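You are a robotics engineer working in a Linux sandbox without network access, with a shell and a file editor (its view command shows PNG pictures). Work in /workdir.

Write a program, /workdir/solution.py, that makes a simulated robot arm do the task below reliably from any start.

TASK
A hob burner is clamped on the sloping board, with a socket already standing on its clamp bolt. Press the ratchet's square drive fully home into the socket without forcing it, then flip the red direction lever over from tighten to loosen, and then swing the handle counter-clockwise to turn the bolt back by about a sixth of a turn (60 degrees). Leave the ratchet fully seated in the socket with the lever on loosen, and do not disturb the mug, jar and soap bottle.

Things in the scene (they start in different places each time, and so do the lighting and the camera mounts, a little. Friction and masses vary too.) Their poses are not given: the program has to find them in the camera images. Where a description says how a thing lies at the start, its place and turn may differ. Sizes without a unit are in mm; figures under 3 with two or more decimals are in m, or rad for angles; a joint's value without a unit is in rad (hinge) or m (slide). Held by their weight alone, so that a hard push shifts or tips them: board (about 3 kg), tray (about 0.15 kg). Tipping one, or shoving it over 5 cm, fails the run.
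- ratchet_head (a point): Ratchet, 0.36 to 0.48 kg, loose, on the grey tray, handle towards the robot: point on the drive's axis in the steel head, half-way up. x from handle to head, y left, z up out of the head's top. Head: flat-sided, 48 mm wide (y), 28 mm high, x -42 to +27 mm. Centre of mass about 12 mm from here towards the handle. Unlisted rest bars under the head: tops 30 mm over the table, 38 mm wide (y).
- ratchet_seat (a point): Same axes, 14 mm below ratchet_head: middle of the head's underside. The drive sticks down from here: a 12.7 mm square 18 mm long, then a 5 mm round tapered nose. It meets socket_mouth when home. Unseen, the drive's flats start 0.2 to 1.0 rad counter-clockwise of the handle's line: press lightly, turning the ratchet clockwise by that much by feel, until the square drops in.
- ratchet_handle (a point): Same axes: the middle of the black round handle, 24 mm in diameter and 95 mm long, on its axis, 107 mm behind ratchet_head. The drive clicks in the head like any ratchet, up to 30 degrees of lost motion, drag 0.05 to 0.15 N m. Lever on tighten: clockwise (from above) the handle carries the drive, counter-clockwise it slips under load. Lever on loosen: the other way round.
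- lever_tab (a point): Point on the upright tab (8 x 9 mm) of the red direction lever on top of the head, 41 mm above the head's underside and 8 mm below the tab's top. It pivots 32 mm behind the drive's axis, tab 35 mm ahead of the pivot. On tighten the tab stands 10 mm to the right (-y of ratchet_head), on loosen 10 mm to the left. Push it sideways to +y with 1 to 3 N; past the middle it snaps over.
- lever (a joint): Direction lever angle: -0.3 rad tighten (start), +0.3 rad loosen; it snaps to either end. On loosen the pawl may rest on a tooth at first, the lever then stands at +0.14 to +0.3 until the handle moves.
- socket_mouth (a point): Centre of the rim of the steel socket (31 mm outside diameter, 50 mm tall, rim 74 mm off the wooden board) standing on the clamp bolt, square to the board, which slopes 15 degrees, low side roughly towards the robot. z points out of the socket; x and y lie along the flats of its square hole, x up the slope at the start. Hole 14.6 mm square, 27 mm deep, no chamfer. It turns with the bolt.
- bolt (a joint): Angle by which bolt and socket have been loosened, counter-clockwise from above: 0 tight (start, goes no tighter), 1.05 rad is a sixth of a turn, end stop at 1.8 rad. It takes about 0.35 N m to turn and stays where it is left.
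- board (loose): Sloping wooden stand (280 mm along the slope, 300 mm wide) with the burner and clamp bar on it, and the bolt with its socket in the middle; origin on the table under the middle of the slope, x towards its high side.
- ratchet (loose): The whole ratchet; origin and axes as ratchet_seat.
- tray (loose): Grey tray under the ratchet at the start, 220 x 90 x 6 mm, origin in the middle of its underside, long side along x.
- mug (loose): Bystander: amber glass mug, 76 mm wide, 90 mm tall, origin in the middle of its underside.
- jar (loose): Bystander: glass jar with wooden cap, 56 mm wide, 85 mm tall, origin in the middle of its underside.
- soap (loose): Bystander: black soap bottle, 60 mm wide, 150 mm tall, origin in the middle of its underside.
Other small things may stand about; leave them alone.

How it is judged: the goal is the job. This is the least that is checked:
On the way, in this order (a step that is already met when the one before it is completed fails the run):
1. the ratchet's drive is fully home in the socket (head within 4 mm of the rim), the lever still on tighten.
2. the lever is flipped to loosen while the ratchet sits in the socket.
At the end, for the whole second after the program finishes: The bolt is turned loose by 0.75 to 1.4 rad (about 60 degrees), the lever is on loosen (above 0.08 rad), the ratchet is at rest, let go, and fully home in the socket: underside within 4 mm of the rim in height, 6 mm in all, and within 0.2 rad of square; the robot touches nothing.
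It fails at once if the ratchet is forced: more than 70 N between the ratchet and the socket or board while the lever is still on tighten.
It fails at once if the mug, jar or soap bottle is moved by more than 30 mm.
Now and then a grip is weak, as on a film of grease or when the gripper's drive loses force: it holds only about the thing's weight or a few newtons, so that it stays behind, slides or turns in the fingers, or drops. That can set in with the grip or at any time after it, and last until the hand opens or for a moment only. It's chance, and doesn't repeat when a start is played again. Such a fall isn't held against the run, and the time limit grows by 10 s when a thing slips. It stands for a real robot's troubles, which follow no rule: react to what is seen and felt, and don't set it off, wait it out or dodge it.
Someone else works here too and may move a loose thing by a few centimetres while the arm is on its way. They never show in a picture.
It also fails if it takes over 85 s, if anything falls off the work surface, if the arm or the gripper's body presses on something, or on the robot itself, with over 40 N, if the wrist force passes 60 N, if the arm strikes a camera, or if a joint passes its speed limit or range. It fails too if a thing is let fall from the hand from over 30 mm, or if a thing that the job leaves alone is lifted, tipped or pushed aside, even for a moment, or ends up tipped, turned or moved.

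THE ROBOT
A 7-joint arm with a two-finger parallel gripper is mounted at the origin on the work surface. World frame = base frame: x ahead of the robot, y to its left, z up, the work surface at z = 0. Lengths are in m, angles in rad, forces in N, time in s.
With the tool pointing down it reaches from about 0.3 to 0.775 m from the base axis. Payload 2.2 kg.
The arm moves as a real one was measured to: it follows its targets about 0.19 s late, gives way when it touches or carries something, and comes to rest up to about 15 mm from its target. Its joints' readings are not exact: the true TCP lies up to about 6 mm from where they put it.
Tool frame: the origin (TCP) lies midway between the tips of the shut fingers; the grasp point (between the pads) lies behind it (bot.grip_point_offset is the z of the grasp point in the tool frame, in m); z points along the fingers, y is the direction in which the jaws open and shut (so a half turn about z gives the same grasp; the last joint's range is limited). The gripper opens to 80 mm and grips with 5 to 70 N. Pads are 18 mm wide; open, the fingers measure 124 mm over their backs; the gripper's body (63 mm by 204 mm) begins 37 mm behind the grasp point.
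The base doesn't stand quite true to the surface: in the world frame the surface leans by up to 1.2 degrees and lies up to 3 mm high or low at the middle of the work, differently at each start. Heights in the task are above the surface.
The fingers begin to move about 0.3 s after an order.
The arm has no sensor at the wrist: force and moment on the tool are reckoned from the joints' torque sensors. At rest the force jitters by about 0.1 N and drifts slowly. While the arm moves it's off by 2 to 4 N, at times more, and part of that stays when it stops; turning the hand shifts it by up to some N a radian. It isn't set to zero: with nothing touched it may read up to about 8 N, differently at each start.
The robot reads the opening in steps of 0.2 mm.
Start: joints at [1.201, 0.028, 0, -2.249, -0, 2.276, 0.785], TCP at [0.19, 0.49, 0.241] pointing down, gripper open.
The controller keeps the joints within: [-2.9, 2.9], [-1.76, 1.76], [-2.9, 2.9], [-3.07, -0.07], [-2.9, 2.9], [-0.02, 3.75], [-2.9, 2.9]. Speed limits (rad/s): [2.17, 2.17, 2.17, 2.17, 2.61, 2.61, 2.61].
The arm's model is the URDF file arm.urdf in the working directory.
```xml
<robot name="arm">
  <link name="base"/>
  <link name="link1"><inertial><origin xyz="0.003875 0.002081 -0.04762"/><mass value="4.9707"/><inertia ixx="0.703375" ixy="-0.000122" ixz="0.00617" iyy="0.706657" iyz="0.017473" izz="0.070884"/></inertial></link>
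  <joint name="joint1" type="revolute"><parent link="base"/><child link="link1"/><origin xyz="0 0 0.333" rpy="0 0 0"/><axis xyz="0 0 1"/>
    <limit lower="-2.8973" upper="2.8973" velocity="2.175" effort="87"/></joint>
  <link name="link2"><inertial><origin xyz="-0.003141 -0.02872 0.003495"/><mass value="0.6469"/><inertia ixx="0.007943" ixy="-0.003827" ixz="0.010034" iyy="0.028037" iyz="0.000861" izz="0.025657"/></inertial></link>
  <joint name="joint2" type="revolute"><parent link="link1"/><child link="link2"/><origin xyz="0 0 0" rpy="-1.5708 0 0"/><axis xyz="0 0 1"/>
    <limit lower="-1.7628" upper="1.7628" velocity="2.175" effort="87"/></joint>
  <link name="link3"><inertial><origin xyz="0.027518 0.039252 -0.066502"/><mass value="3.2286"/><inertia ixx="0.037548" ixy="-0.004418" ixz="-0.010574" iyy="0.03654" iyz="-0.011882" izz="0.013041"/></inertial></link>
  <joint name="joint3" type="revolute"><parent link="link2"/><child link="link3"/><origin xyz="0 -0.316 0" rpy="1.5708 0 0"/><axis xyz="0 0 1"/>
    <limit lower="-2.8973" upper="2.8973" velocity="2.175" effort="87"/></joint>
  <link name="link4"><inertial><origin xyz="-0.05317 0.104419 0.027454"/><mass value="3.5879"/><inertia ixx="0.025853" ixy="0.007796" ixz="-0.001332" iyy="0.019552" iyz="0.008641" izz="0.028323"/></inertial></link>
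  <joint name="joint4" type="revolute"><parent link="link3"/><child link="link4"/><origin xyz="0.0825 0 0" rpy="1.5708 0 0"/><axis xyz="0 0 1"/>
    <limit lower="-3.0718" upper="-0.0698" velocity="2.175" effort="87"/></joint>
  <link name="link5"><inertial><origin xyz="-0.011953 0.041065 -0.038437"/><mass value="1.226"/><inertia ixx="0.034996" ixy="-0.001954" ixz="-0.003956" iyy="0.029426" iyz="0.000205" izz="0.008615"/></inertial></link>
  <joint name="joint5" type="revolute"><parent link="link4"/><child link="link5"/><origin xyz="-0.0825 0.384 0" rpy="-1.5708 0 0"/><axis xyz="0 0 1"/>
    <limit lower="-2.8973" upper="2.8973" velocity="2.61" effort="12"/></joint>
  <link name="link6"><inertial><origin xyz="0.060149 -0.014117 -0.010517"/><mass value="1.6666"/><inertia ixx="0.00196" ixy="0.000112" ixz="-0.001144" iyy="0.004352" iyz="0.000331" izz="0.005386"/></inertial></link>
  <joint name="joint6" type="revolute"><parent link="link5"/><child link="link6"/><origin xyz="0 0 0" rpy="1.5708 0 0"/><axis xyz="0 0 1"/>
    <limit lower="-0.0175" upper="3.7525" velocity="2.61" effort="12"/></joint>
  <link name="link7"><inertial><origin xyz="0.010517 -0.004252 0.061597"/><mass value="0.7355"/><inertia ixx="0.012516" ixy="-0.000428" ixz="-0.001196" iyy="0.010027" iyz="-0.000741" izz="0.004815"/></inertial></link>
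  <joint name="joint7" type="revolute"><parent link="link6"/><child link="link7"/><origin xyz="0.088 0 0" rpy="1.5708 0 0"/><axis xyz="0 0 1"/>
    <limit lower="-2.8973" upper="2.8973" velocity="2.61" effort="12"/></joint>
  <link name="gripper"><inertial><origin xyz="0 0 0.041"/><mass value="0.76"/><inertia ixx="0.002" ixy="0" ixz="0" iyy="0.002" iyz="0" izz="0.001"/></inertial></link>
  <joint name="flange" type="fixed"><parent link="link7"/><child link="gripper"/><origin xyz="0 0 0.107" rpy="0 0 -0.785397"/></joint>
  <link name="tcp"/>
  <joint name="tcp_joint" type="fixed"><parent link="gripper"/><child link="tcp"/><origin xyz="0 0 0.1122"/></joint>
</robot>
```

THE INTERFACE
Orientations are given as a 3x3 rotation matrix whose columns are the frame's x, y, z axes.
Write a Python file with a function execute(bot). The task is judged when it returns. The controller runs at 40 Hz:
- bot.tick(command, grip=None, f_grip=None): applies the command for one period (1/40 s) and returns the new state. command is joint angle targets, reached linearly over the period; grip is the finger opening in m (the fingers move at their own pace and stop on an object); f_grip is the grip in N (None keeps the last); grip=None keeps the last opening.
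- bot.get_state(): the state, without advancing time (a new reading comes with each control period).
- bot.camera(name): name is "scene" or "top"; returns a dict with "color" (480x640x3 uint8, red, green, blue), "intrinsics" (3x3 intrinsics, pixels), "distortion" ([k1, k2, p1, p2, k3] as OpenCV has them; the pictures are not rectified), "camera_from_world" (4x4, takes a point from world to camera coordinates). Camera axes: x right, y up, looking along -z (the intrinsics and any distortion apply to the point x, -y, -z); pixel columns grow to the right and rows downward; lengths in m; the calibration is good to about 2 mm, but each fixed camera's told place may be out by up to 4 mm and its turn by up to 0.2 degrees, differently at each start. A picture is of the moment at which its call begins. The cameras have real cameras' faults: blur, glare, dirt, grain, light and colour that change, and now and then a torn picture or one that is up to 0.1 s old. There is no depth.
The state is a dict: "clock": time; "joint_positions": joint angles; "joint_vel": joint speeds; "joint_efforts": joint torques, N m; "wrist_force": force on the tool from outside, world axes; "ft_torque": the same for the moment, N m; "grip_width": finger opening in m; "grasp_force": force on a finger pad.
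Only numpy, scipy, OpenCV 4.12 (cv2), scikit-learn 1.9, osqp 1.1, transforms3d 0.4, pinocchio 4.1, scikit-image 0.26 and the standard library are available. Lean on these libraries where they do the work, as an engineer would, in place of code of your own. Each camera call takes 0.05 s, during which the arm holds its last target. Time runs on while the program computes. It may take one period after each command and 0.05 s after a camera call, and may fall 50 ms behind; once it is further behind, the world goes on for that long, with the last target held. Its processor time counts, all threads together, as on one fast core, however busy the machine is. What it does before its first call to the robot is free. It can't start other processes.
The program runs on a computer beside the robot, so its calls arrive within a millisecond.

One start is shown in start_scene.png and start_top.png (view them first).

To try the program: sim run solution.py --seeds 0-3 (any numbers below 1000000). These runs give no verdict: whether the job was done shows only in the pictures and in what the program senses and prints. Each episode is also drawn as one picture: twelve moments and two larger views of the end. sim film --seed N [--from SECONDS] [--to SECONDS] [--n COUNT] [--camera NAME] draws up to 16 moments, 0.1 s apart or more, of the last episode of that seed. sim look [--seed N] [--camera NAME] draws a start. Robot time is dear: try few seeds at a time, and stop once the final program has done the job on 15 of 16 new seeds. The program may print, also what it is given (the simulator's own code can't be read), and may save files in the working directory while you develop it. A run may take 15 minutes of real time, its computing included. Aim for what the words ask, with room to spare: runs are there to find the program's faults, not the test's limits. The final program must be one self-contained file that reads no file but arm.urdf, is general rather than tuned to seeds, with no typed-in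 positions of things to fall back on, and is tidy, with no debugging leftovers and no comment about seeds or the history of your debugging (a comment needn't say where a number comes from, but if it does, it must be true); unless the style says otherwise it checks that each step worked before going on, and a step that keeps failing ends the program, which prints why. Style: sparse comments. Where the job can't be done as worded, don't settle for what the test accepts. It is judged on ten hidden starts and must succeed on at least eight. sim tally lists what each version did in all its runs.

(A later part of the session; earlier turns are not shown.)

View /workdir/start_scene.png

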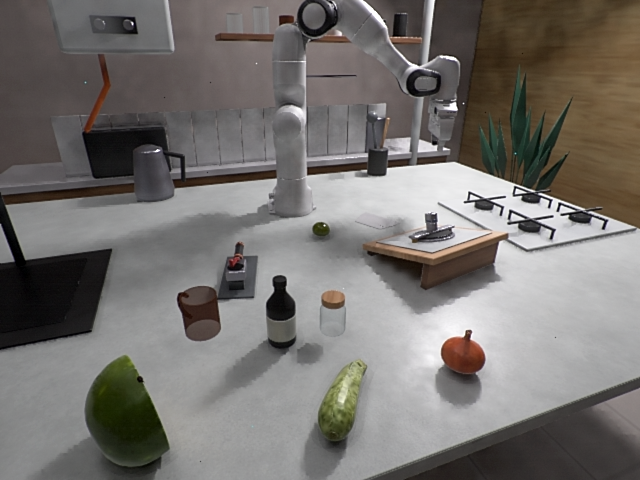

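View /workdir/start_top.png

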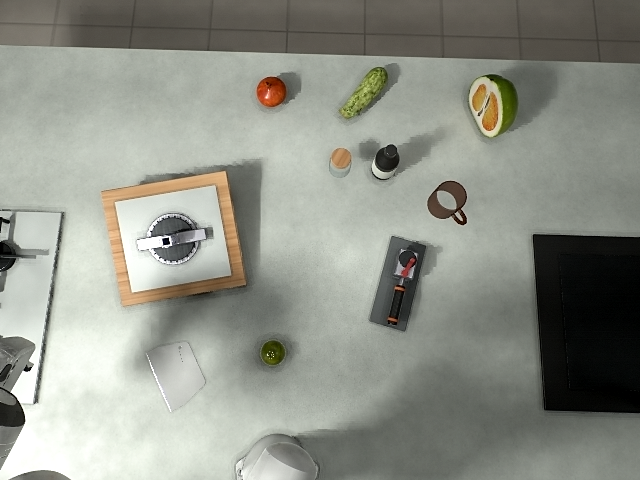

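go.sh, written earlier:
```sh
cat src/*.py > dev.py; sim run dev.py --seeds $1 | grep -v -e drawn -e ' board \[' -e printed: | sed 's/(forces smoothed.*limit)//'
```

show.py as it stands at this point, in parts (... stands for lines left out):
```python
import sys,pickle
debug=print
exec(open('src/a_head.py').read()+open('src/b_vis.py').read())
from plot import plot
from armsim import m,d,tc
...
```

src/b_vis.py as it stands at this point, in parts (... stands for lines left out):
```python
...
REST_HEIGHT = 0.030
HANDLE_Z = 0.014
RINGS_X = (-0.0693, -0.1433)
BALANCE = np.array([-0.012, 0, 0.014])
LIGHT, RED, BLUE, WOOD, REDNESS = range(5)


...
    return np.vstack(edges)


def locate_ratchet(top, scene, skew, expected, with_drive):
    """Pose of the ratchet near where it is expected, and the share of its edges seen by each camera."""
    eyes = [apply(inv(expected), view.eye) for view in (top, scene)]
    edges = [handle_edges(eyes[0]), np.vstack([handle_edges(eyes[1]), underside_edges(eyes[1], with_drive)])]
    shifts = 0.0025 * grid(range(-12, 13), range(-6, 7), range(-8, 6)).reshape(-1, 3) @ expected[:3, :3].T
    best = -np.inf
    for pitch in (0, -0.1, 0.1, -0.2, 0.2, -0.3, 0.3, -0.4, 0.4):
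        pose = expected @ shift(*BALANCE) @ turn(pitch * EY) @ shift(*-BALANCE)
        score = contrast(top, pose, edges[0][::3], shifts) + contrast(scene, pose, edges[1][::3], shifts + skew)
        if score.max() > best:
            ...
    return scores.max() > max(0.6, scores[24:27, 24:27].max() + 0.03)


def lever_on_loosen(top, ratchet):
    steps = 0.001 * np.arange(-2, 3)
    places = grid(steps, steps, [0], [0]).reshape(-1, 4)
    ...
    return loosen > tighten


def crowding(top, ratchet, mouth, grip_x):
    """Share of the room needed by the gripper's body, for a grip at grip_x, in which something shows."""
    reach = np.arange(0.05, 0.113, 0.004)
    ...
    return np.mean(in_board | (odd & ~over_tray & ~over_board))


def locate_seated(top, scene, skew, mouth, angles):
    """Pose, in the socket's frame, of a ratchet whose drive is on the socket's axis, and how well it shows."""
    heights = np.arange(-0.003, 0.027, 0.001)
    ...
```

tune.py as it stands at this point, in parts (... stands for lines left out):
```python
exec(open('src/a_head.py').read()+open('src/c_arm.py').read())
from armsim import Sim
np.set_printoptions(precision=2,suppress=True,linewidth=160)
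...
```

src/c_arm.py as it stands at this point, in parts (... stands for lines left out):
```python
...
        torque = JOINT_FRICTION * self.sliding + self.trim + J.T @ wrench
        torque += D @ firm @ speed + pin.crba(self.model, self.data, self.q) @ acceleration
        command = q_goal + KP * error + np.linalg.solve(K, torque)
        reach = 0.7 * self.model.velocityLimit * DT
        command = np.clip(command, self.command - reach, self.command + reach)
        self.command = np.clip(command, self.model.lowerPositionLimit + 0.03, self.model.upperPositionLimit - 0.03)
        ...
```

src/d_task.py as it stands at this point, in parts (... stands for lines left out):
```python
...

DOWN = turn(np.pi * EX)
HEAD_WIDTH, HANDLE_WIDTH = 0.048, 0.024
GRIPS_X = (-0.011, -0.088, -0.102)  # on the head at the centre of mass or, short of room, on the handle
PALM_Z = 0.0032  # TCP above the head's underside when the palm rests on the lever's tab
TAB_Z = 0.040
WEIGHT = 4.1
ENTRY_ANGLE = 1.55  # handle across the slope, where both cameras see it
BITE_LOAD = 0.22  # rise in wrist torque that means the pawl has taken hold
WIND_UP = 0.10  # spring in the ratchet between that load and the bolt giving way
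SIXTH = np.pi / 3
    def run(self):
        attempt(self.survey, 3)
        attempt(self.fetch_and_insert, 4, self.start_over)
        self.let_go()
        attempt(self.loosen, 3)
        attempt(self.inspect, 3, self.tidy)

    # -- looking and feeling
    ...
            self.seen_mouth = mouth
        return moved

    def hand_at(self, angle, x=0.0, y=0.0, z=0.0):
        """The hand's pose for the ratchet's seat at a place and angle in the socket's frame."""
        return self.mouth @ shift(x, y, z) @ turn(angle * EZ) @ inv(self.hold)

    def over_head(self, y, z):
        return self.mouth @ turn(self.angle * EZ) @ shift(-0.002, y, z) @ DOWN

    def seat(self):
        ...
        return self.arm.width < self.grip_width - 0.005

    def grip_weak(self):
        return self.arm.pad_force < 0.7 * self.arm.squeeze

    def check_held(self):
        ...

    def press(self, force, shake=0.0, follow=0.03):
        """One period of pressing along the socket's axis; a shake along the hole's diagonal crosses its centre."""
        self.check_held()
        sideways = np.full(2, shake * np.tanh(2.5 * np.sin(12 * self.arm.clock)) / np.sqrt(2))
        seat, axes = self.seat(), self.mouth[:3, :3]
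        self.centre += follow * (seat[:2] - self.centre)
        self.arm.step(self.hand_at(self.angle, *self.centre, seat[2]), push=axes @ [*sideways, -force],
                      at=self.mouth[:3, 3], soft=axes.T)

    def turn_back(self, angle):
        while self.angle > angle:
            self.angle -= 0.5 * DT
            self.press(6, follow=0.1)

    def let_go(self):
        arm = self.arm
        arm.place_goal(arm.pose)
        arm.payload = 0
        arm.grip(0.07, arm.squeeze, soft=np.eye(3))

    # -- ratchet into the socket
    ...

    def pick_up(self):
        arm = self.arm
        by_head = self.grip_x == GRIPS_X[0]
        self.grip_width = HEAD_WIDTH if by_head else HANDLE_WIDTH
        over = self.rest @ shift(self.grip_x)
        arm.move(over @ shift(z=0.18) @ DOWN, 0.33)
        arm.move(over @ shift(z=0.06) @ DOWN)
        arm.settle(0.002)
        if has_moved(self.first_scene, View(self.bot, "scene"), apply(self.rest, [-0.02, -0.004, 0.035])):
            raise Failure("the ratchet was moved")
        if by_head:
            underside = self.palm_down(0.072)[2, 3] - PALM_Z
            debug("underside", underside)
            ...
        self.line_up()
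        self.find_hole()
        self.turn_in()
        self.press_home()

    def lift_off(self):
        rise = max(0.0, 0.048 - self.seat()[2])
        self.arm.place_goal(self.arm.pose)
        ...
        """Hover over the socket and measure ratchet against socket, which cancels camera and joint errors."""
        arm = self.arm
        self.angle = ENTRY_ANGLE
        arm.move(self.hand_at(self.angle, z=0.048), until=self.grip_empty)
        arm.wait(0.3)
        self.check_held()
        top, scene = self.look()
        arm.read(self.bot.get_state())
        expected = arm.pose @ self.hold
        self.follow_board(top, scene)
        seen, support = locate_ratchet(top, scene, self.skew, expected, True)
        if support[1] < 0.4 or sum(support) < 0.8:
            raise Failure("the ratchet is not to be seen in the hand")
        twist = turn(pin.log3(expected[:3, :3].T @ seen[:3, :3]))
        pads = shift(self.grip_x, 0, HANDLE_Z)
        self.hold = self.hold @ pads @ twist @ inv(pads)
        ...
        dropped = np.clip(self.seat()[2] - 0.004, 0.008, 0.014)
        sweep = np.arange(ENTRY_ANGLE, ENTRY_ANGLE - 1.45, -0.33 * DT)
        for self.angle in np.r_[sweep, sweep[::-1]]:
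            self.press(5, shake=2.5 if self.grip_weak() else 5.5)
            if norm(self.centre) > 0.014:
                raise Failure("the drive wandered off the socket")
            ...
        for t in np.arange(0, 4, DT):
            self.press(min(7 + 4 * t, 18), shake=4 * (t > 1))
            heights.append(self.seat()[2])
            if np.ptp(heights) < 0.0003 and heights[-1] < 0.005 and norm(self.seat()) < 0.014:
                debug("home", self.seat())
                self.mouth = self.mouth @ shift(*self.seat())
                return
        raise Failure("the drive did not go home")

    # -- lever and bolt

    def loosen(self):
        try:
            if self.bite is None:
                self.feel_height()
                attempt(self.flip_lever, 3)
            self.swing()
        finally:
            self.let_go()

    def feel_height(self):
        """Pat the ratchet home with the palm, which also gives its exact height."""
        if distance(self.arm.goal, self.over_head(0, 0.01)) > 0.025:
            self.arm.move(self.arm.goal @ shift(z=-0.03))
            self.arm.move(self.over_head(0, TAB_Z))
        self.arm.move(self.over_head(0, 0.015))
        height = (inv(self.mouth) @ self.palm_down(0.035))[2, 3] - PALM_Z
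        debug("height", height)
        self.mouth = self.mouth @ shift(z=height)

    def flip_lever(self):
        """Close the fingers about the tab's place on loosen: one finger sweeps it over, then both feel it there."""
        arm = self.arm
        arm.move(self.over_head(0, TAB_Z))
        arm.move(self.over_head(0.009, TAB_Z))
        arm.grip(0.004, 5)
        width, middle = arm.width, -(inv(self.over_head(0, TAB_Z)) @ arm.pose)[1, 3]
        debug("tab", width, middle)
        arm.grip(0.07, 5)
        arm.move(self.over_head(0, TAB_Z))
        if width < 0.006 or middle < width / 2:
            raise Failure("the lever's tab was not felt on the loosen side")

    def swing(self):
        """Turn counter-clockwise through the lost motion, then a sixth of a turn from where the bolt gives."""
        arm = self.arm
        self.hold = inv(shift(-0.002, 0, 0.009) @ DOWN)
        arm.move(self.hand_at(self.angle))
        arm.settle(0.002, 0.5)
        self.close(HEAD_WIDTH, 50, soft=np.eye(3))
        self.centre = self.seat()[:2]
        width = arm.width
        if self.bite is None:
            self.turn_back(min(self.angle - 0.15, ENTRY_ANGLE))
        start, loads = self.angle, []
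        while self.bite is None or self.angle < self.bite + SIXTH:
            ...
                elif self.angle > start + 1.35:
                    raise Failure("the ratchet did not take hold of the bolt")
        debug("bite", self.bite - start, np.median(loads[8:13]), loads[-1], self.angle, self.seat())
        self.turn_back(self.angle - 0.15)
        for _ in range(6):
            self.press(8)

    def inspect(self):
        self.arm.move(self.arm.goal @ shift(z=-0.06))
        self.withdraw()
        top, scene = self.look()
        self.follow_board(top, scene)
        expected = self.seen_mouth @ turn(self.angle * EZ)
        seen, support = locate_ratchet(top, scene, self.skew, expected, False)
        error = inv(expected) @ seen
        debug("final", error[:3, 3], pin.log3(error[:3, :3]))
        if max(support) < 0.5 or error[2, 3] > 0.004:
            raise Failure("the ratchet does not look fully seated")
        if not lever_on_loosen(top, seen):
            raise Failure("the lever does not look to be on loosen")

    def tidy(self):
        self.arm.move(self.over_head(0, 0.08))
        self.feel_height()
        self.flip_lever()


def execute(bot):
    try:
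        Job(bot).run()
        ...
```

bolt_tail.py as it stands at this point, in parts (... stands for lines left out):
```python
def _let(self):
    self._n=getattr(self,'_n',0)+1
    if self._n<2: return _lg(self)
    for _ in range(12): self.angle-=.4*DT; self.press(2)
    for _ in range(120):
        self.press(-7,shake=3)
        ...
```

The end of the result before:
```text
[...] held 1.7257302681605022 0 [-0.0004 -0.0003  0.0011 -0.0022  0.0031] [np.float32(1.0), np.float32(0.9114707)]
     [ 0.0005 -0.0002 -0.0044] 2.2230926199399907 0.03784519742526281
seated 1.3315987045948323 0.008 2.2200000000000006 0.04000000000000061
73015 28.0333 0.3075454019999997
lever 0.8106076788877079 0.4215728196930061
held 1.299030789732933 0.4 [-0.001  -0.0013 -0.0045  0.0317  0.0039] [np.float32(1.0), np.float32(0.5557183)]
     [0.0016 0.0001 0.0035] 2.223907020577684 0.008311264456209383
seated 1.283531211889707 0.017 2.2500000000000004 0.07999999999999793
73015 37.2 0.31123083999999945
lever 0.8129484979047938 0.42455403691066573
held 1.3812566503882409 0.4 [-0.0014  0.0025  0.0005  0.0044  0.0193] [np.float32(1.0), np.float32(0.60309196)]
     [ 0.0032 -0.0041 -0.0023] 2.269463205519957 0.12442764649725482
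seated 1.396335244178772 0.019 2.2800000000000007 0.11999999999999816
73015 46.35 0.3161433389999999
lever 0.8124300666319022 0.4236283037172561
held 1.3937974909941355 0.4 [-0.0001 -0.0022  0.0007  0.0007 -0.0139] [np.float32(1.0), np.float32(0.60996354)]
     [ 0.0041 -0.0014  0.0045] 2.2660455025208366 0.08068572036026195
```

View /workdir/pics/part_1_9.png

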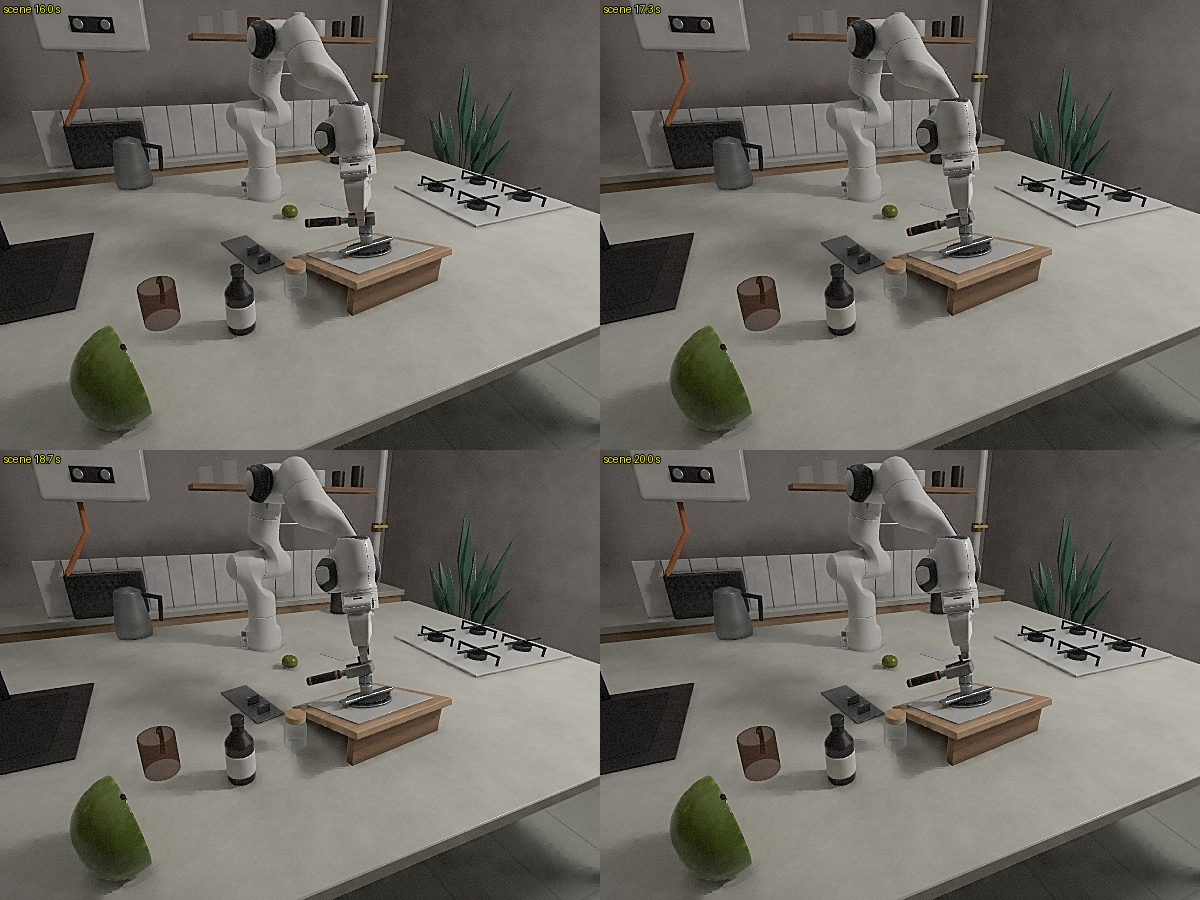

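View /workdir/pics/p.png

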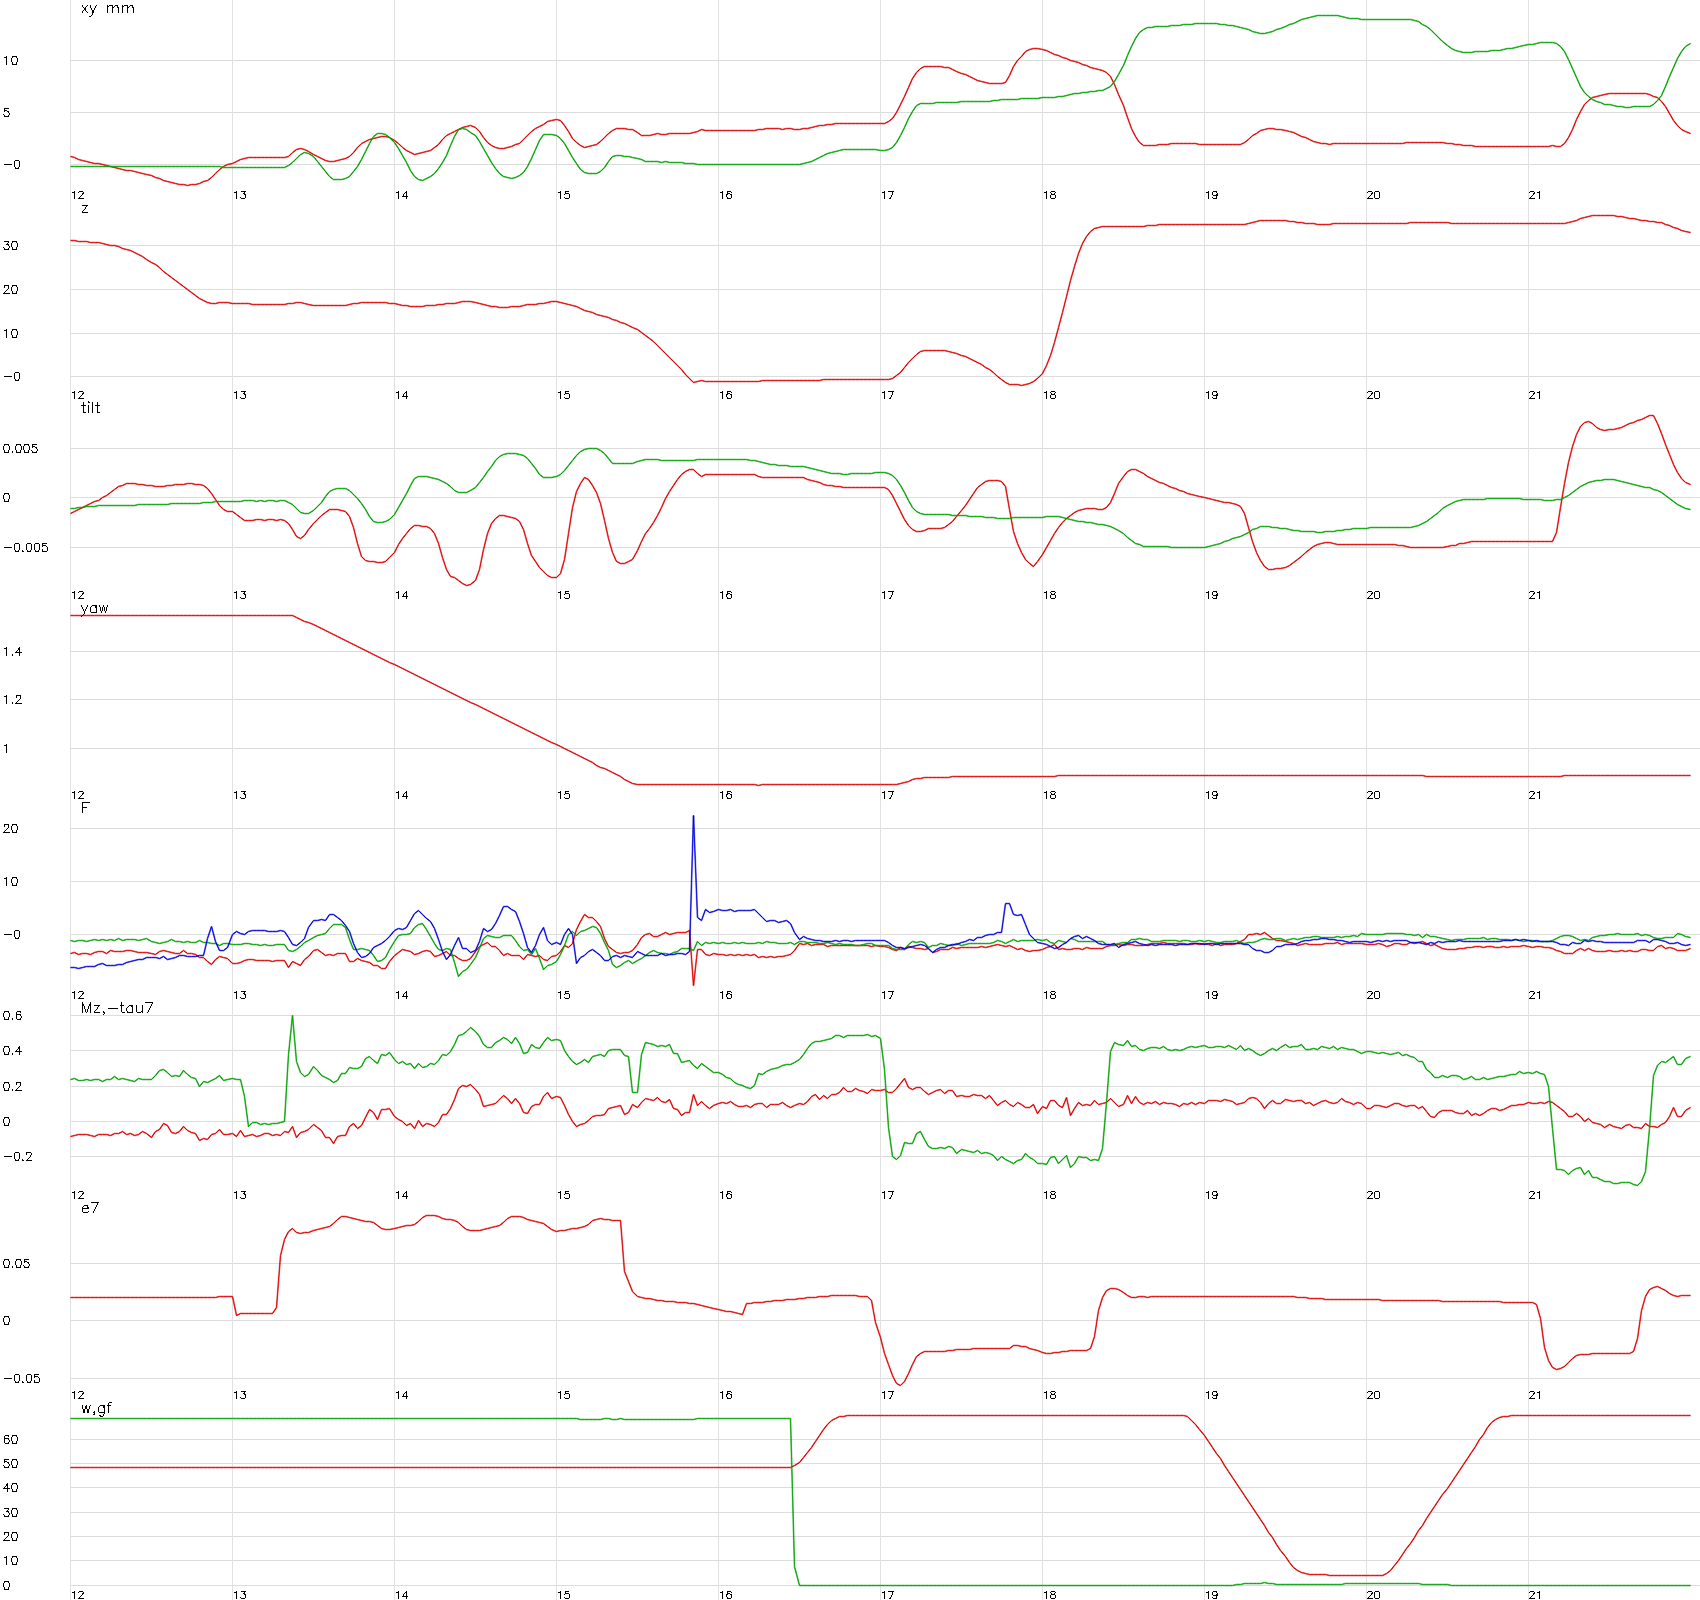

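```bash
cd /workdir; python - <<'E'
def rep(s,a,b):
    assert a in s,a
    return s.replace(a,b)
s=open('src/b_vis.py').read()
s=s[:s.index("def locate_seated")]
s=rep(s,"BALANCE = np.array([-0.012, 0, 0.014])\n","")
s=rep(s,'''def locate_ratchet(top, scene, skew, expected, with_drive):
    """Pose of the ratchet near''','''def locate_held(top, scene, skew, expected, pads, with_drive):
    """Pose of the held ratchet near''')
s=rep(s,"expected @ shift(*BALANCE) @ turn(pitch * EY) @ shift(*-BALANCE)","expected @ pads @ turn(pitch * EY) @ inv(pads)")
s=rep(s,"-0.4, 0.4):","-0.4, 0.4, -0.5, 0.5):")
a=s.index("def lever_on_loosen");b=s.index("def crowding")
s=s[:a]+'''def lever_likeness(top, mouth, angle):
    """How much the picture looks like the ratchet on the socket with its lever on loosen, and on tighten."""
    steps = 0.002 * np.arange(-2, 3)
    places = grid(steps, steps, [0], angle + np.arange(-0.7, 0.4, 0.03)).reshape(-1, 4)
    return [likeness(top, places, ratchet_pattern(lever), mouth).max() for lever in (0.3, -0.3)]


'''+s[b:]
open('src/b_vis.py','w').write(s)

s=open('src/c_arm.py').read()
s=rep(s,"reach = 0.7 *","reach = 0.75 *");s=rep(s,"spin=0.75","spin=0.85")
open('src/c_arm.py','w').write(s)

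s=open('src/d_task.py').read()
s=rep(s,"GRIPS_X = (-0.011, -0.088, -0.102)  # on the head at the centre of mass or, short of room, on the handle","GRIPS_X = (-0.011, -0.029, -0.087)  # the centre of mass or, short of room, the head's rear end or the handle")
s=rep(s,"BITE_LOAD =","""PARK_ANGLE = 1.95  # handle up the slope, where the ratchet stays square when let go
SWING_ANGLE = 1.05  # a swing from here also ends with the handle up the slope
SOCKET_PLAY = 0.4
BITE_LOAD =""")
s=rep(s,'''        self.let_go()
        attempt(self.loosen, 3)
        attempt(self.inspect, 3, self.tidy)''','''        self.park()
        attempt(self.loosen, 3)
        attempt(self.inspect, 2, self.flip_again)''')
s=rep(s,'''    def over_head(self, y, z):
        return self.mouth @ turn(self.angle * EZ) @ shift(-0.002, y, z) @ DOWN''','''    def over_head(self, z, x=-0.002, y=0.0):
        return self.mouth @ turn(self.angle * EZ) @ shift(x, y, z) @ DOWN''')
s=rep(s,"0.7 * self.arm.squeeze","0.92 * self.arm.squeeze")
s=rep(s,'''        sideways = np.full(2, shake *''','''        force = min(force, 2.2 + 0.2 / abs(self.grip_x))  # more would pivot the ratchet between the pads
        shake = min(shake, force, 2.5 if self.grip_weak() else np.inf)
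        sideways = np.full(2, shake *''')
s=rep(s,"shake=2.5 if self.grip_weak() else 5.5","shake=5")
s=rep(s,'''    def turn_back(self, angle):
        while self.angle > angle:
            self.angle -= 0.5 * DT
            self.press(6, follow=0.1)
''','''    def turn_to(self, angle):
        loads = []
        for self.angle in np.linspace(self.angle, angle, int(abs(angle - self.angle) / (0.6 * DT)) + 2):
            self.press(4, follow=0.1)
            loads.append(abs(self.arm.wrist_torque))
        debug("turn", angle, np.round(loads[8::4], 2))
''')
s=rep(s,"arm.grip(0.07, arm.squeeze,","arm.grip(0.08, arm.squeeze,")
s=rep(s,'''        by_head = self.grip_x == GRIPS_X[0]
        self.grip_width = HEAD_WIDTH if by_head else HANDLE_WIDTH
''','''        self.grip_width = HANDLE_WIDTH if self.grip_x == GRIPS_X[-1] else HEAD_WIDTH
''')
s=rep(s,"if by_head:","if self.grip_x == GRIPS_X[0]:")
s=rep(s,"        self.press_home()\n","        self.press_home()\n        self.confirm_home()\n")
s=rep(s,"z=0.048), until","z=0.048), 0.3, 1.15, until")
s=rep(s,'''        seen, support = locate_ratchet(top, scene, self.skew, expected, True)
        if support[1] < 0.4 or sum(support) < 0.8:
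            raise Failure("the ratchet is not to be seen in the hand")
''','')
s=rep(s,'''        self.check_held()
        top, scene = self.look()
        arm.read(self.bot.get_state())
        expected = arm.pose @ self.hold
        self.follow_board(top, scene)
''','''        seen = self.see_held(with_drive=True)
        expected = arm.pose @ self.hold
''')
s=rep(s,'''    def hand_at(''','''    def see_held(self, with_drive):
        self.check_held()
        top, scene = self.look()
        self.arm.read(self.bot.get_state())
        self.follow_board(top, scene)
        pads = shift(self.grip_x, 0, HANDLE_Z)
        seen, support = locate_held(top, scene, self.skew, self.arm.pose @ self.hold, pads, with_drive)
        if support[1] < 0.4 or sum(support) < 0.8:
            raise Failure("the ratchet is not to be seen in the hand")
        return seen

    def hand_at(''')
s=rep(s,'''            if np.ptp(heights) < 0.0003 and heights[-1] < 0.005 and norm(self.seat()) < 0.014:
                debug("home", self.seat())
                self.mouth = self.mouth @ shift(*self.seat())
                return
        raise Failure("the drive did not go home")
''','''            if heights[-1] < -0.008 or (np.ptp(heights) < 0.0003 and heights[-1] < 0.004):
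                break
        debug("home", self.seat())

    def confirm_home(self):
        self.turn_to(ENTRY_ANGLE)
        seen = self.see_held(with_drive=False)
        error = inv(self.seen_mouth) @ seen
        debug("seen home", error[:3, 3], np.arccos(error[2, 2]), self.seat())
        if error[2, 3] > 0.006 or norm(error[:3, 3]) > 0.012:
            raise Failure("the drive is not home")
        self.mouth = self.mouth @ shift(*self.seat())
        self.centre = np.zeros(2)

    def park(self):
        """Click the handle up the slope, take up the play through which it would sag, and let go."""
        try:
            self.turn_to(PARK_ANGLE + SOCKET_PLAY)
            self.turn_to(PARK_ANGLE)
        except Dropped as slip:
            print(f"Carrying on, as it is in the socket: {slip}.")
        self.let_go()
''')
a=s.index("    def feel_height");b=s.index("    def swing")
s=s[:a]+'''    def feel_height(self):
        """Pat the ratchet home with the palm; returns how much higher it sits than was thought."""
        if distance(self.arm.goal, self.over_head(0.01)) > 0.02:
            self.arm.move(self.arm.goal @ shift(z=-0.035))
            self.arm.move(self.over_head(TAB_Z))
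        self.arm.move(self.over_head(0.018))
        height = (inv(self.mouth) @ self.palm_down(0.035))[2, 3] - PALM_Z
        debug("height", height)
        self.mouth = self.mouth @ shift(z=height)
        return height

    def flip_lever(self):
        """Close the fingers about the tab's place on loosen: one finger sweeps it over, then both feel it there."""
        arm = self.arm
        self.feel_height()
        for x in (-0.002, -0.010, 0.006):
            arm.move(self.over_head(TAB_Z, x))
            arm.move(self.over_head(TAB_Z, x, 0.009))
            arm.grip(0.004, 5)
            width, middle = arm.width, -(inv(self.over_head(TAB_Z)) @ arm.pose)[1, 3]
            debug("tab", width, middle)
            arm.grip(0.08, 5)
            arm.move(self.over_head(TAB_Z))
            if width > 0.006 and middle > width / 2:
                return
        raise Failure("the lever's tab was not felt on the loosen side")

'''+s[b:]
s=rep(s,'''                self.feel_height()
                attempt(self.flip_lever, 3)
''','''                self.flip_lever()
''')
s=rep(s,'''        self.hold = inv(shift(-0.002, 0, 0.009) @ DOWN)
''','''        self.grip_x = -0.002
        self.hold = inv(shift(self.grip_x, 0, 0.009) @ DOWN)
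''')
s=rep(s,"self.turn_back(min(self.angle - 0.15, ENTRY_ANGLE))","self.turn_to(min(self.angle - 0.15, SWING_ANGLE))")
s=rep(s,'''        self.turn_back(self.angle - 0.15)
''','''        self.turn_to(self.angle - WIND_UP - SOCKET_PLAY)
''')
a=s.index("    def inspect");b=s.index("def execute")
s=s[:a]+'''    def inspect(self):
        height = self.feel_height()
        self.arm.move(self.over_head(0.07))
        self.withdraw()
        top, scene = self.look()
        self.follow_board(top, scene)
        on_loosen, on_tighten = lever_likeness(top, self.seen_mouth, self.angle)
        debug("final", on_loosen, on_tighten)
        if height > 0.003 or max(on_loosen, on_tighten) < 0.45:
            raise Failure("the ratchet is not left fully seated")
        if on_loosen < on_tighten:
            raise Failure("the lever is not left on loosen")

    def flip_again(self):
        self.arm.move(self.over_head(0.08))
        self.flip_lever()


'''+s[b:]
open('src/d_task.py','w').write(s)
E
sed -i "s/-e printed:/-e printed: -e ' shift ' -e moved? -e ' ratchet \\\\['/" go.sh
sed -i 's/for _ in range(12): self.angle-=.4\*DT; self.press(2)/for _ in range(8): self.angle+=.4*DT; self.press(2)/' bolt_tail.py
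cat src/*.py bolt_tail.py > dev2.py; sim run dev2.py --seeds 9,15,16 | grep -v -e drawn -e ' board \[' -e ' shift ' -e 'moved?'; sh go.sh 7,14,22,39
```

```text
seed 9: ran (55.83 s, 0.41 s of it while the program computed)
  peaks (forces smoothed over 0.04 s; joint_speed as a share of its limit): {'wrist_N': 11.74, 'joint_speed': 0.74}; upsets: ['board was moved 22 mm at 9.4 s']
  printed:
    0.0 ratchet [ 0.5129 -0.1703  0.03    0.19  ] 0.825
    0.0 crowd [0. 0. 0.]
    6.0 underside 0.0313
    7.1 gripped 0.0482 68.349
    9.9 held 1.6462 0 [-0.0002  0.004  -0.0002 -0.0038  0.04  ] [0.9667 0.7921]
    9.9 offset [ 0.0011 -0.0026  0.0025] [ 0.     -0.0038  0.04  ]
    12.3 landed [ 0.0002 -0.0006  0.017 ]
    14.7 dropped 0.8652 [ 0.0024 -0.0009  0.0129]
    15.4 home [ 0.0035 -0.0001 -0.0008]
    16.6 turn 1.55 [0.41 0.44 0.48 0.52 0.49 0.47 0.46 0.45 0.46 0.46]
    16.6 held 1.6919 0 [ 0.0009 -0.0017 -0.0006 -0.0057 -0.0147] [0.8623 0.837 ]
    16.6 seen home [-0.0047  0.0016 -0.0009] 0.0089 [-0.0001  0.0008 -0.0006]
    18.4 turn 2.35 [0.56 0.5  0.5  0.49 0.48 0.48 0.48 0.48 0.5  0.6  0.53 0.51]
    19.1 turn 1.95 [0.19 0.2  0.2  0.19 0.21]
    21.2 height -0.0022
    23.1 tab 0.0098 0.0093
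    26.1 gripped 0.0477 49.9493
    27.6 turn 1.05 [0.32 0.3  0.3  0.29 0.27 0.26 0.26 0.26 0.27 0.36 0.31 0.3  0.29 0.28]
    31.1 bite 0.653 0.4335 0.7952 2.7625 [-0.005  -0.0024  0.0004]
    31.9 turn 2.2625 [0.02 0.08 0.14 0.18 0.18 0.19 0.21]
    37.5 TRUE BOLT 0.97
    Trying again: dev stop.
    40.8 gripped 0.0477 49.9584
    41.6 bite -0.6395 0.5022 0.4873 2.755 [-0.0027 -0.0035 -0.0046]
    42.5 turn 2.255 [0.2  0.2  0.19 0.18 0.18 0.17 0.23]
    46.2 TRUE BOLT 1.13
    Trying again: dev stop.
    48.9 gripped 0.0477 49.9604
    49.8 bite -0.632 0.433 0.4587 2.76 [-0.0015 -0.0033 -0.0062]
    50.7 turn 2.26 [0.21 0.2  0.19 0.19 0.19 0.19 0.19]
    54.2 TRUE BOLT 1.21
    Giving up: dev stop.
    log 85381
seed 15: ran (56.81 s, 0.38 s of it while the program computed)
  peaks (forces smoothed over 0.04 s; joint_speed as a share of its limit): {'wrist_N': 11.28, 'joint_speed': 0.74}
  printed:
    0.0 ratchet [ 0.4647 -0.3299  0.03   -0.41  ] 0.8455
    0.0 crowd [0. 0. 0.]
    6.6 underside 0.0243
    7.7 gripped 0.0475 69.9973
    10.8 held 1.9114 0 [-0.0006 -0.0031 -0.0011  0.0008 -0.0357] [1.     0.9888]
    10.8 offset [-0.0031  0.0053 -0.0022] [-0.      0.0008 -0.0357]
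    13.3 landed [0.0009 0.0007 0.0173]
    15.9 dropped 0.7662 [0.0001 0.0002 0.0128]
    16.6 home [-0.0001 -0.0006 -0.0006]
    17.9 turn 1.55 [0.44 0.42 0.43 0.44 0.51 0.47 0.46 0.45 0.45 0.44 0.45 0.45]
    17.9 held 1.8756 0 [ 0.0005 -0.0069  0.0011 -0.0079 -0.0584] [0.9833 0.9723]
    17.9 seen home [-0.0016  0.0005 -0.0008] 0.0082 [-0.0008 -0.0005 -0.0005]
    19.7 turn 2.35 [0.49 0.48 0.47 0.47 0.46 0.46 0.46 0.47 0.49 0.53 0.5  0.49]
    20.4 turn 1.95 [0.23 0.22 0.21 0.24 0.27]
    22.4 height 0.0001
    24.3 tab 0.01 0.01
    27.8 gripped 0.0477 49.7352
    29.3 turn 1.05 [0.36 0.31 0.29 0.28 0.27 0.27 0.27 0.28 0.28 0.38 0.31 0.3  0.3  0.29]
    32.8 bite 0.6664 0.4223 0.7949 2.775 [ 0.0005 -0.0004 -0.001 ]
    33.6 turn 2.275 [0.04 0.1  0.16 0.19 0.19 0.19 0.19]
    38.8 TRUE BOLT 1.07
    Trying again: dev stop.
    41.7 gripped 0.0477 49.9976
    42.5 bite -0.6386 0.4753 0.5032 2.7675 [-0.0011  0.0005  0.0011]
    43.4 turn 2.2675 [0.2  0.19 0.19 0.18 0.19 0.19 0.22]
    48.0 TRUE BOLT 1.23
    Trying again: dev stop.
    50.3 gripped 0.0477 49.9911
    51.2 bite -0.6311 0.4513 0.4529 2.7725 [ 0.0008 -0.0009 -0.0003]
    52.0 turn 2.2725 [0.21 0.2  0.19 0.19 0.19 0.19 0.19]
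    55.1 TRUE BOLT 1.21
    Giving up: dev stop.
    log 41478
seed 16: ran (56.49 s, 0.29 s of it while the program computed)
  peaks (forces smoothed over 0.04 s; joint_speed as a share of its limit): {'wrist_N': 22.85, 'joint_speed': 0.73}; upsets: ['board was moved 20 mm at 9.4 s']
  printed:
    0.0 ratchet [ 0.5797 -0.2226  0.03    0.575 ] 0.8432
    0.0 crowd [0. 0. 0.]
    6.1 underside 0.0351
    7.2 gripped 0.0477 69.4095
    10.4 held 1.7064 0 [-0.0022 -0.0037  0.0003  0.0103 -0.0271] [0.9833 0.9747]
    10.4 offset [-0.0054 -0.0015 -0.0061] [-0.      0.0103 -0.0271]
    12.9 landed [-0.0008  0.0013  0.0177]
    14.6 dropped 1.0797 [-0.004  -0.0034  0.0137]
    16.3 home [-0.0031 -0.0026 -0.0015]
    17.1 turn 1.55 [0.51 0.47 0.45 0.44 0.44 0.45 0.46]
    17.1 held 1.6143 -0.1 [-0.0011 -0.0085  0.002  -0.0061 -0.0679] [0.9833 0.7727]
    17.1 seen home [-0.0027 -0.      0.0016] 0.1087 [-0.0031 -0.002  -0.001 ]
    18.9 turn 2.35 [0.47 0.48 0.47 0.46 0.46 0.46 0.46 0.47 0.54 0.51 0.49 0.49]
    19.6 turn 1.95 [0.23 0.22 0.25 0.26 0.29]
    21.6 height 0.001
    23.5 tab 0.0105 0.0105
    26.5 gripped 0.0482 48.9699
    28.0 turn 1.05 [0.29 0.34 0.3  0.29 0.28 0.27 0.26 0.26 0.26 0.27 0.37 0.31 0.3  0.29]
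    32.4 bite 1.1171 0.4248 0.783 3.225 [ 0.0004 -0.0008  0.    ]
    33.3 turn 2.725 [0.05 0.11 0.17 0.2  0.19 0.19 0.19]
    38.2 TRUE BOLT 1.11
    Trying again: dev stop.
    40.9 gripped 0.0477 49.7276
    41.7 bite -0.6379 0.4365 0.4408 3.2175 [0.0035 0.004  0.0109]
    42.6 turn 2.7175 [0.18 0.17 0.18 0.18 0.18 0.18 0.18]
    47.6 TRUE BOLT 1.69
    Trying again: dev stop.
    50.3 gripped 0.0477 49.6862
    51.1 bite -0.6304 0.4702 0.4539 3.2225 [-0.001  -0.004  -0.0023]
    52.0 turn 2.7225 [0.23 0.23 0.22 0.22 0.22 0.21 0.21]
    54.9 TRUE BOLT 1.73
    Giving up: dev stop.
    log 11728
3 run
seed 7: ran (32.56 s, 1.98 s of it while the program computed)
  peaks : {'wrist_N': 10.11, 'joint_speed': 0.73}
    0.0 crowd [0.1438 0.1052 0.0014]
    6.6 gripped 0.0229 69.5095
    9.2 held 1.1691 0.5 [ 0.0014  0.0015  0.0006  0.0053 -0.0025] [0.5069 0.7818]
    9.2 offset [-0.0044  0.0015 -0.0001] [ 0.      0.0053 -0.0025]
    11.8 landed [ 0.0009 -0.0006  0.015 ]
    15.2 dropped 0.593 [-0.001  -0.0005  0.0094]
    16.2 home [-0.0009  0.0004 -0.0035]
    17.8 turn 1.55 [0.44 0.39 0.4  0.44 0.45 0.47 0.48 0.54 0.53 0.54 0.53 0.52 0.52 0.53 0.54]
    17.8 held 0.9792 0.5 [ 0.0008 -0.0031 -0.0011  0.0251 -0.0288] [0.3984 0.6835]
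    17.8 seen home [-0.0082 -0.0181  0.0039] 0.0743 [-0.0009 -0.0001 -0.0026]
    Trying again: the drive is not home.
    19.6 held 1.0519 0.5 [-0.0011 -0.0014 -0.0033  0.0206 -0.0082] [0.5352 0.8572]
    19.6 offset [-0.0044 -0.0007 -0.0002] [-0.      0.0206 -0.0082]
    22.7 landed [-0.0003  0.0001  0.0018]
    23.3 dropped 1.55 [-0.0007 -0.0001 -0.0018]
    23.7 home [-0.0005 -0.0003 -0.0031]
    23.7 turn 1.55 []
    23.7 held 0.9604 0.5 [ 0.004   0.0014 -0.0021  0.0161 -0.0035] [0.3415 0.6967]
    23.7 seen home [-0.0006 -0.022   0.0054] 0.0837 [-0.0005 -0.0004 -0.0031]
    Trying again: the drive is not home.
    25.4 held 1.1702 0.5 [ 0.002  -0.0004  0.0009  0.0017 -0.0009] [0.4074 0.8421]
    25.4 offset [-0.0048 -0.0004 -0.0002] [-0.      0.0017 -0.0009]
    28.1 landed [ 0.0007 -0.      0.0146]
    29.3 dropped 1.3355 [-0.0017 -0.0014  0.0091]
    30.2 home [-0.0015 -0.0009 -0.0042]
    30.6 turn 1.55 [0.48 0.49]
    30.6 held 1.0163 0.5 [-0.0014 -0.0045 -0.0014  0.026  -0.0457] [0.5627 0.7361]
    30.6 seen home [-0.007  -0.0157  0.0027] 0.0748 [-0.0014 -0.0006 -0.0034]
    Trying again: the drive is not home.
    Giving up: the drive would not go into the socket.
    log 14785
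seed 14: ran (30.78 s, 2.11 s of it while the program computed)
  peaks : {'wrist_N': 8.86, 'joint_speed': 0.73}
    0.0 crowd [0.0087 0.0115 0.    ]
    6.7 gripped 0.0229 69.7975
    9.3 held 1.1136 0.5 [-0.0021 -0.0038 -0.0018  0.0064 -0.0521] [0.5061 0.8546]
    9.3 offset [-0.0067  0.0045 -0.0003] [ 0.      0.0064 -0.0521]
    11.6 landed [-0.0012  0.0013  0.0155]
    14.2 dropped 0.7992 [-0.0018 -0.0002  0.0104]
    15.0 home [-0.0017  0.0003 -0.0027]
    16.3 turn 1.55 [0.5  0.46 0.48 0.52 0.59 0.56 0.55 0.54 0.54 0.54 0.55]
    16.3 held 0.864 0.5 [-0.0016  0.0015 -0.0039  0.0429  0.0156] [0.3963 0.6619]
    16.3 seen home [-0.0141 -0.012   0.0016] 0.0594 [-0.0035  0.0004 -0.0018]
    Trying again: the drive is not home.
    18.0 held 1.1234 0.5 [ 0.0013 -0.0007 -0.002   0.0064 -0.003 ] [0.4978 0.8159]
    18.0 offset [-0.0053  0.0031 -0.0003] [ 0.      0.0064 -0.003 ]
    20.7 landed [-0.0001 -0.0002  0.0158]
    21.5 dropped 1.385 [-0.0015 -0.0017  0.0098]
    22.3 home [-0.0018 -0.001  -0.0033]
    22.7 turn 1.55 [0.52 0.52]
    22.7 held 0.8721 0.5 [-0.0022  0.008  -0.0044  0.0461  0.0563] [0.3859 0.6463]
    22.7 seen home [-0.0178 -0.013   0.0005] 0.0572 [-0.0019 -0.0004 -0.0026]
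    Trying again: the drive is not home.
    24.4 held 1.0442 0.5 [-0.0012 -0.0002  0.0011 -0.0028  0.0019] [0.4955 0.8134]
    24.4 offset [-0.0052  0.003  -0.0004] [-0.     -0.0028  0.0019]
    27.0 landed [-0.0002 -0.0005  0.0157]
    27.8 dropped 1.385 [-0.0017 -0.0019  0.0098]
    28.6 home [-0.0019 -0.0013 -0.0032]
    28.9 turn 1.55 [0.51 0.52]
    28.9 held 0.8692 0.5 [ 0.0001  0.0004 -0.0033  0.0309  0.0008] [0.4276 0.5773]
    28.9 seen home [-0.0129 -0.0134  0.0021] 0.0723 [-0.002  -0.0007 -0.0025]
    Trying again: the drive is not home.
    Giving up: the drive would not go into the socket.
    log 92626
seed 22: ran (48.16 s, 0.51 s of it while the program computed)
  peaks : {'wrist_N': 12.63, 'joint_speed': 0.74}
    0.0 crowd [0. 0. 0.]
    6.3 underside 0.0314
    7.4 gripped 0.048 68.692
    Trying again: the grip gave way in lifting.
    11.7 crowd [0. 0. 0.]
    17.5 underside 0.0313
    18.6 gripped 0.0482 68.5459
    21.7 held 1.639 0 [-0.0005  0.0021 -0.0001 -0.002   0.039 ] [1.     0.7697]
    21.7 offset [-0.004  -0.0007 -0.0011] [ 0.    -0.002  0.039]
    23.7 landed [ 0.0006 -0.0003  0.0165]
    25.2 dropped 1.154 [-0.0013 -0.0006  0.0123]
    25.9 home [-0.0002 -0.0004 -0.0015]
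    26.6 turn 1.55 [0.42 0.41 0.39 0.44 0.45]
    26.6 held 1.5039 0 [ 0.0004 -0.0083  0.003  -0.0191 -0.0813] [0.8833 0.5705]
    26.6 seen home [ 0.0011  0.0009 -0.0007] 0.0227 [-0.0013  0.0006 -0.0012]
    28.3 turn 2.35 [0.56 0.49 0.5  0.48 0.47 0.47 0.47 0.48 0.48 0.57 0.52 0.5 ]
    29.0 turn 1.95 [0.21 0.21 0.21 0.23 0.24]
    31.0 height -0.0016
    33.0 tab 0.01 0.0098
    35.9 gripped 0.0477 49.893
    37.5 turn 1.05 [0.33 0.29 0.28 0.26 0.26 0.24 0.26 0.26 0.26 0.35 0.3  0.29 0.28 0.28]
    40.9 bite 0.6533 0.42 0.7949 2.7625 [-0.0011 -0.0019  0.0006]
    41.8 turn 2.2625 [0.05 0.11 0.17 0.19 0.19 0.19 0.19]
    43.9 height -0.0015
    46.4 final 0.8502 0.5358
    Done: ratchet seated, lever on loosen, bolt turned back a sixth of a turn.
    log 90106
seed 39: ran (48.23 s, 0.56 s of it while the program computed)
  peaks : {'wrist_N': 11.15, 'joint_speed': 0.74}
    0.0 crowd [0. 0. 0.]
    6.4 underside 0.0295
    7.5 gripped 0.048 68.9977
    Trying again: the grip gave way in lifting.
    11.8 crowd [0. 0. 0.]
    17.6 underside 0.0296
    18.7 gripped 0.0477 69.2869
    21.9 held 1.8944 0 [-0.0006  0.0009  0.0006 -0.0144  0.0062] [1.     0.9873]
    21.9 offset [-0.0017  0.002  -0.0053] [-0.     -0.0144  0.0062]
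    23.9 landed [ 0.0012 -0.0002  0.0168]
    25.2 dropped 1.1952 [-0.0003 -0.0014  0.0126]
    25.9 home [ 0.0006 -0.0013 -0.0011]
    26.5 turn 1.55 [0.42 0.4  0.44 0.45 0.46]
    26.5 held 1.7566 0 [-0.0009 -0.005   0.0003 -0.0162 -0.0423] [0.9167 0.9663]
    26.5 seen home [-0.0017  0.0006 -0.001 ] 0.0151 [ 0.     -0.0005 -0.0009]
    28.3 turn 2.35 [0.49 0.48 0.48 0.48 0.47 0.47 0.48 0.48 0.5  0.55 0.52 0.51]
    29.0 turn 1.95 [0.21 0.21 0.2  0.23 0.26]
    31.0 height -0.0002
    33.0 tab 0.01 0.01
    36.0 gripped 0.0477 49.7687
    37.5 turn 1.05 [0.31 0.29 0.29 0.27 0.26 0.25 0.26 0.26 0.27 0.34 0.31 0.3  0.29 0.29]
    40.9 bite 0.6414 0.4232 0.7956 2.75 [-0.0006 -0.0001  0.0005]
    41.8 turn 2.25 [0.04 0.1  0.16 0.19 0.19 0.19 0.19]
    43.9 height -0.0025
    46.5 final 0.86 0.5561
    Done: ratchet seated, lever on loosen, bolt turned back a sixth of a turn.
    log 41377
4 run
```

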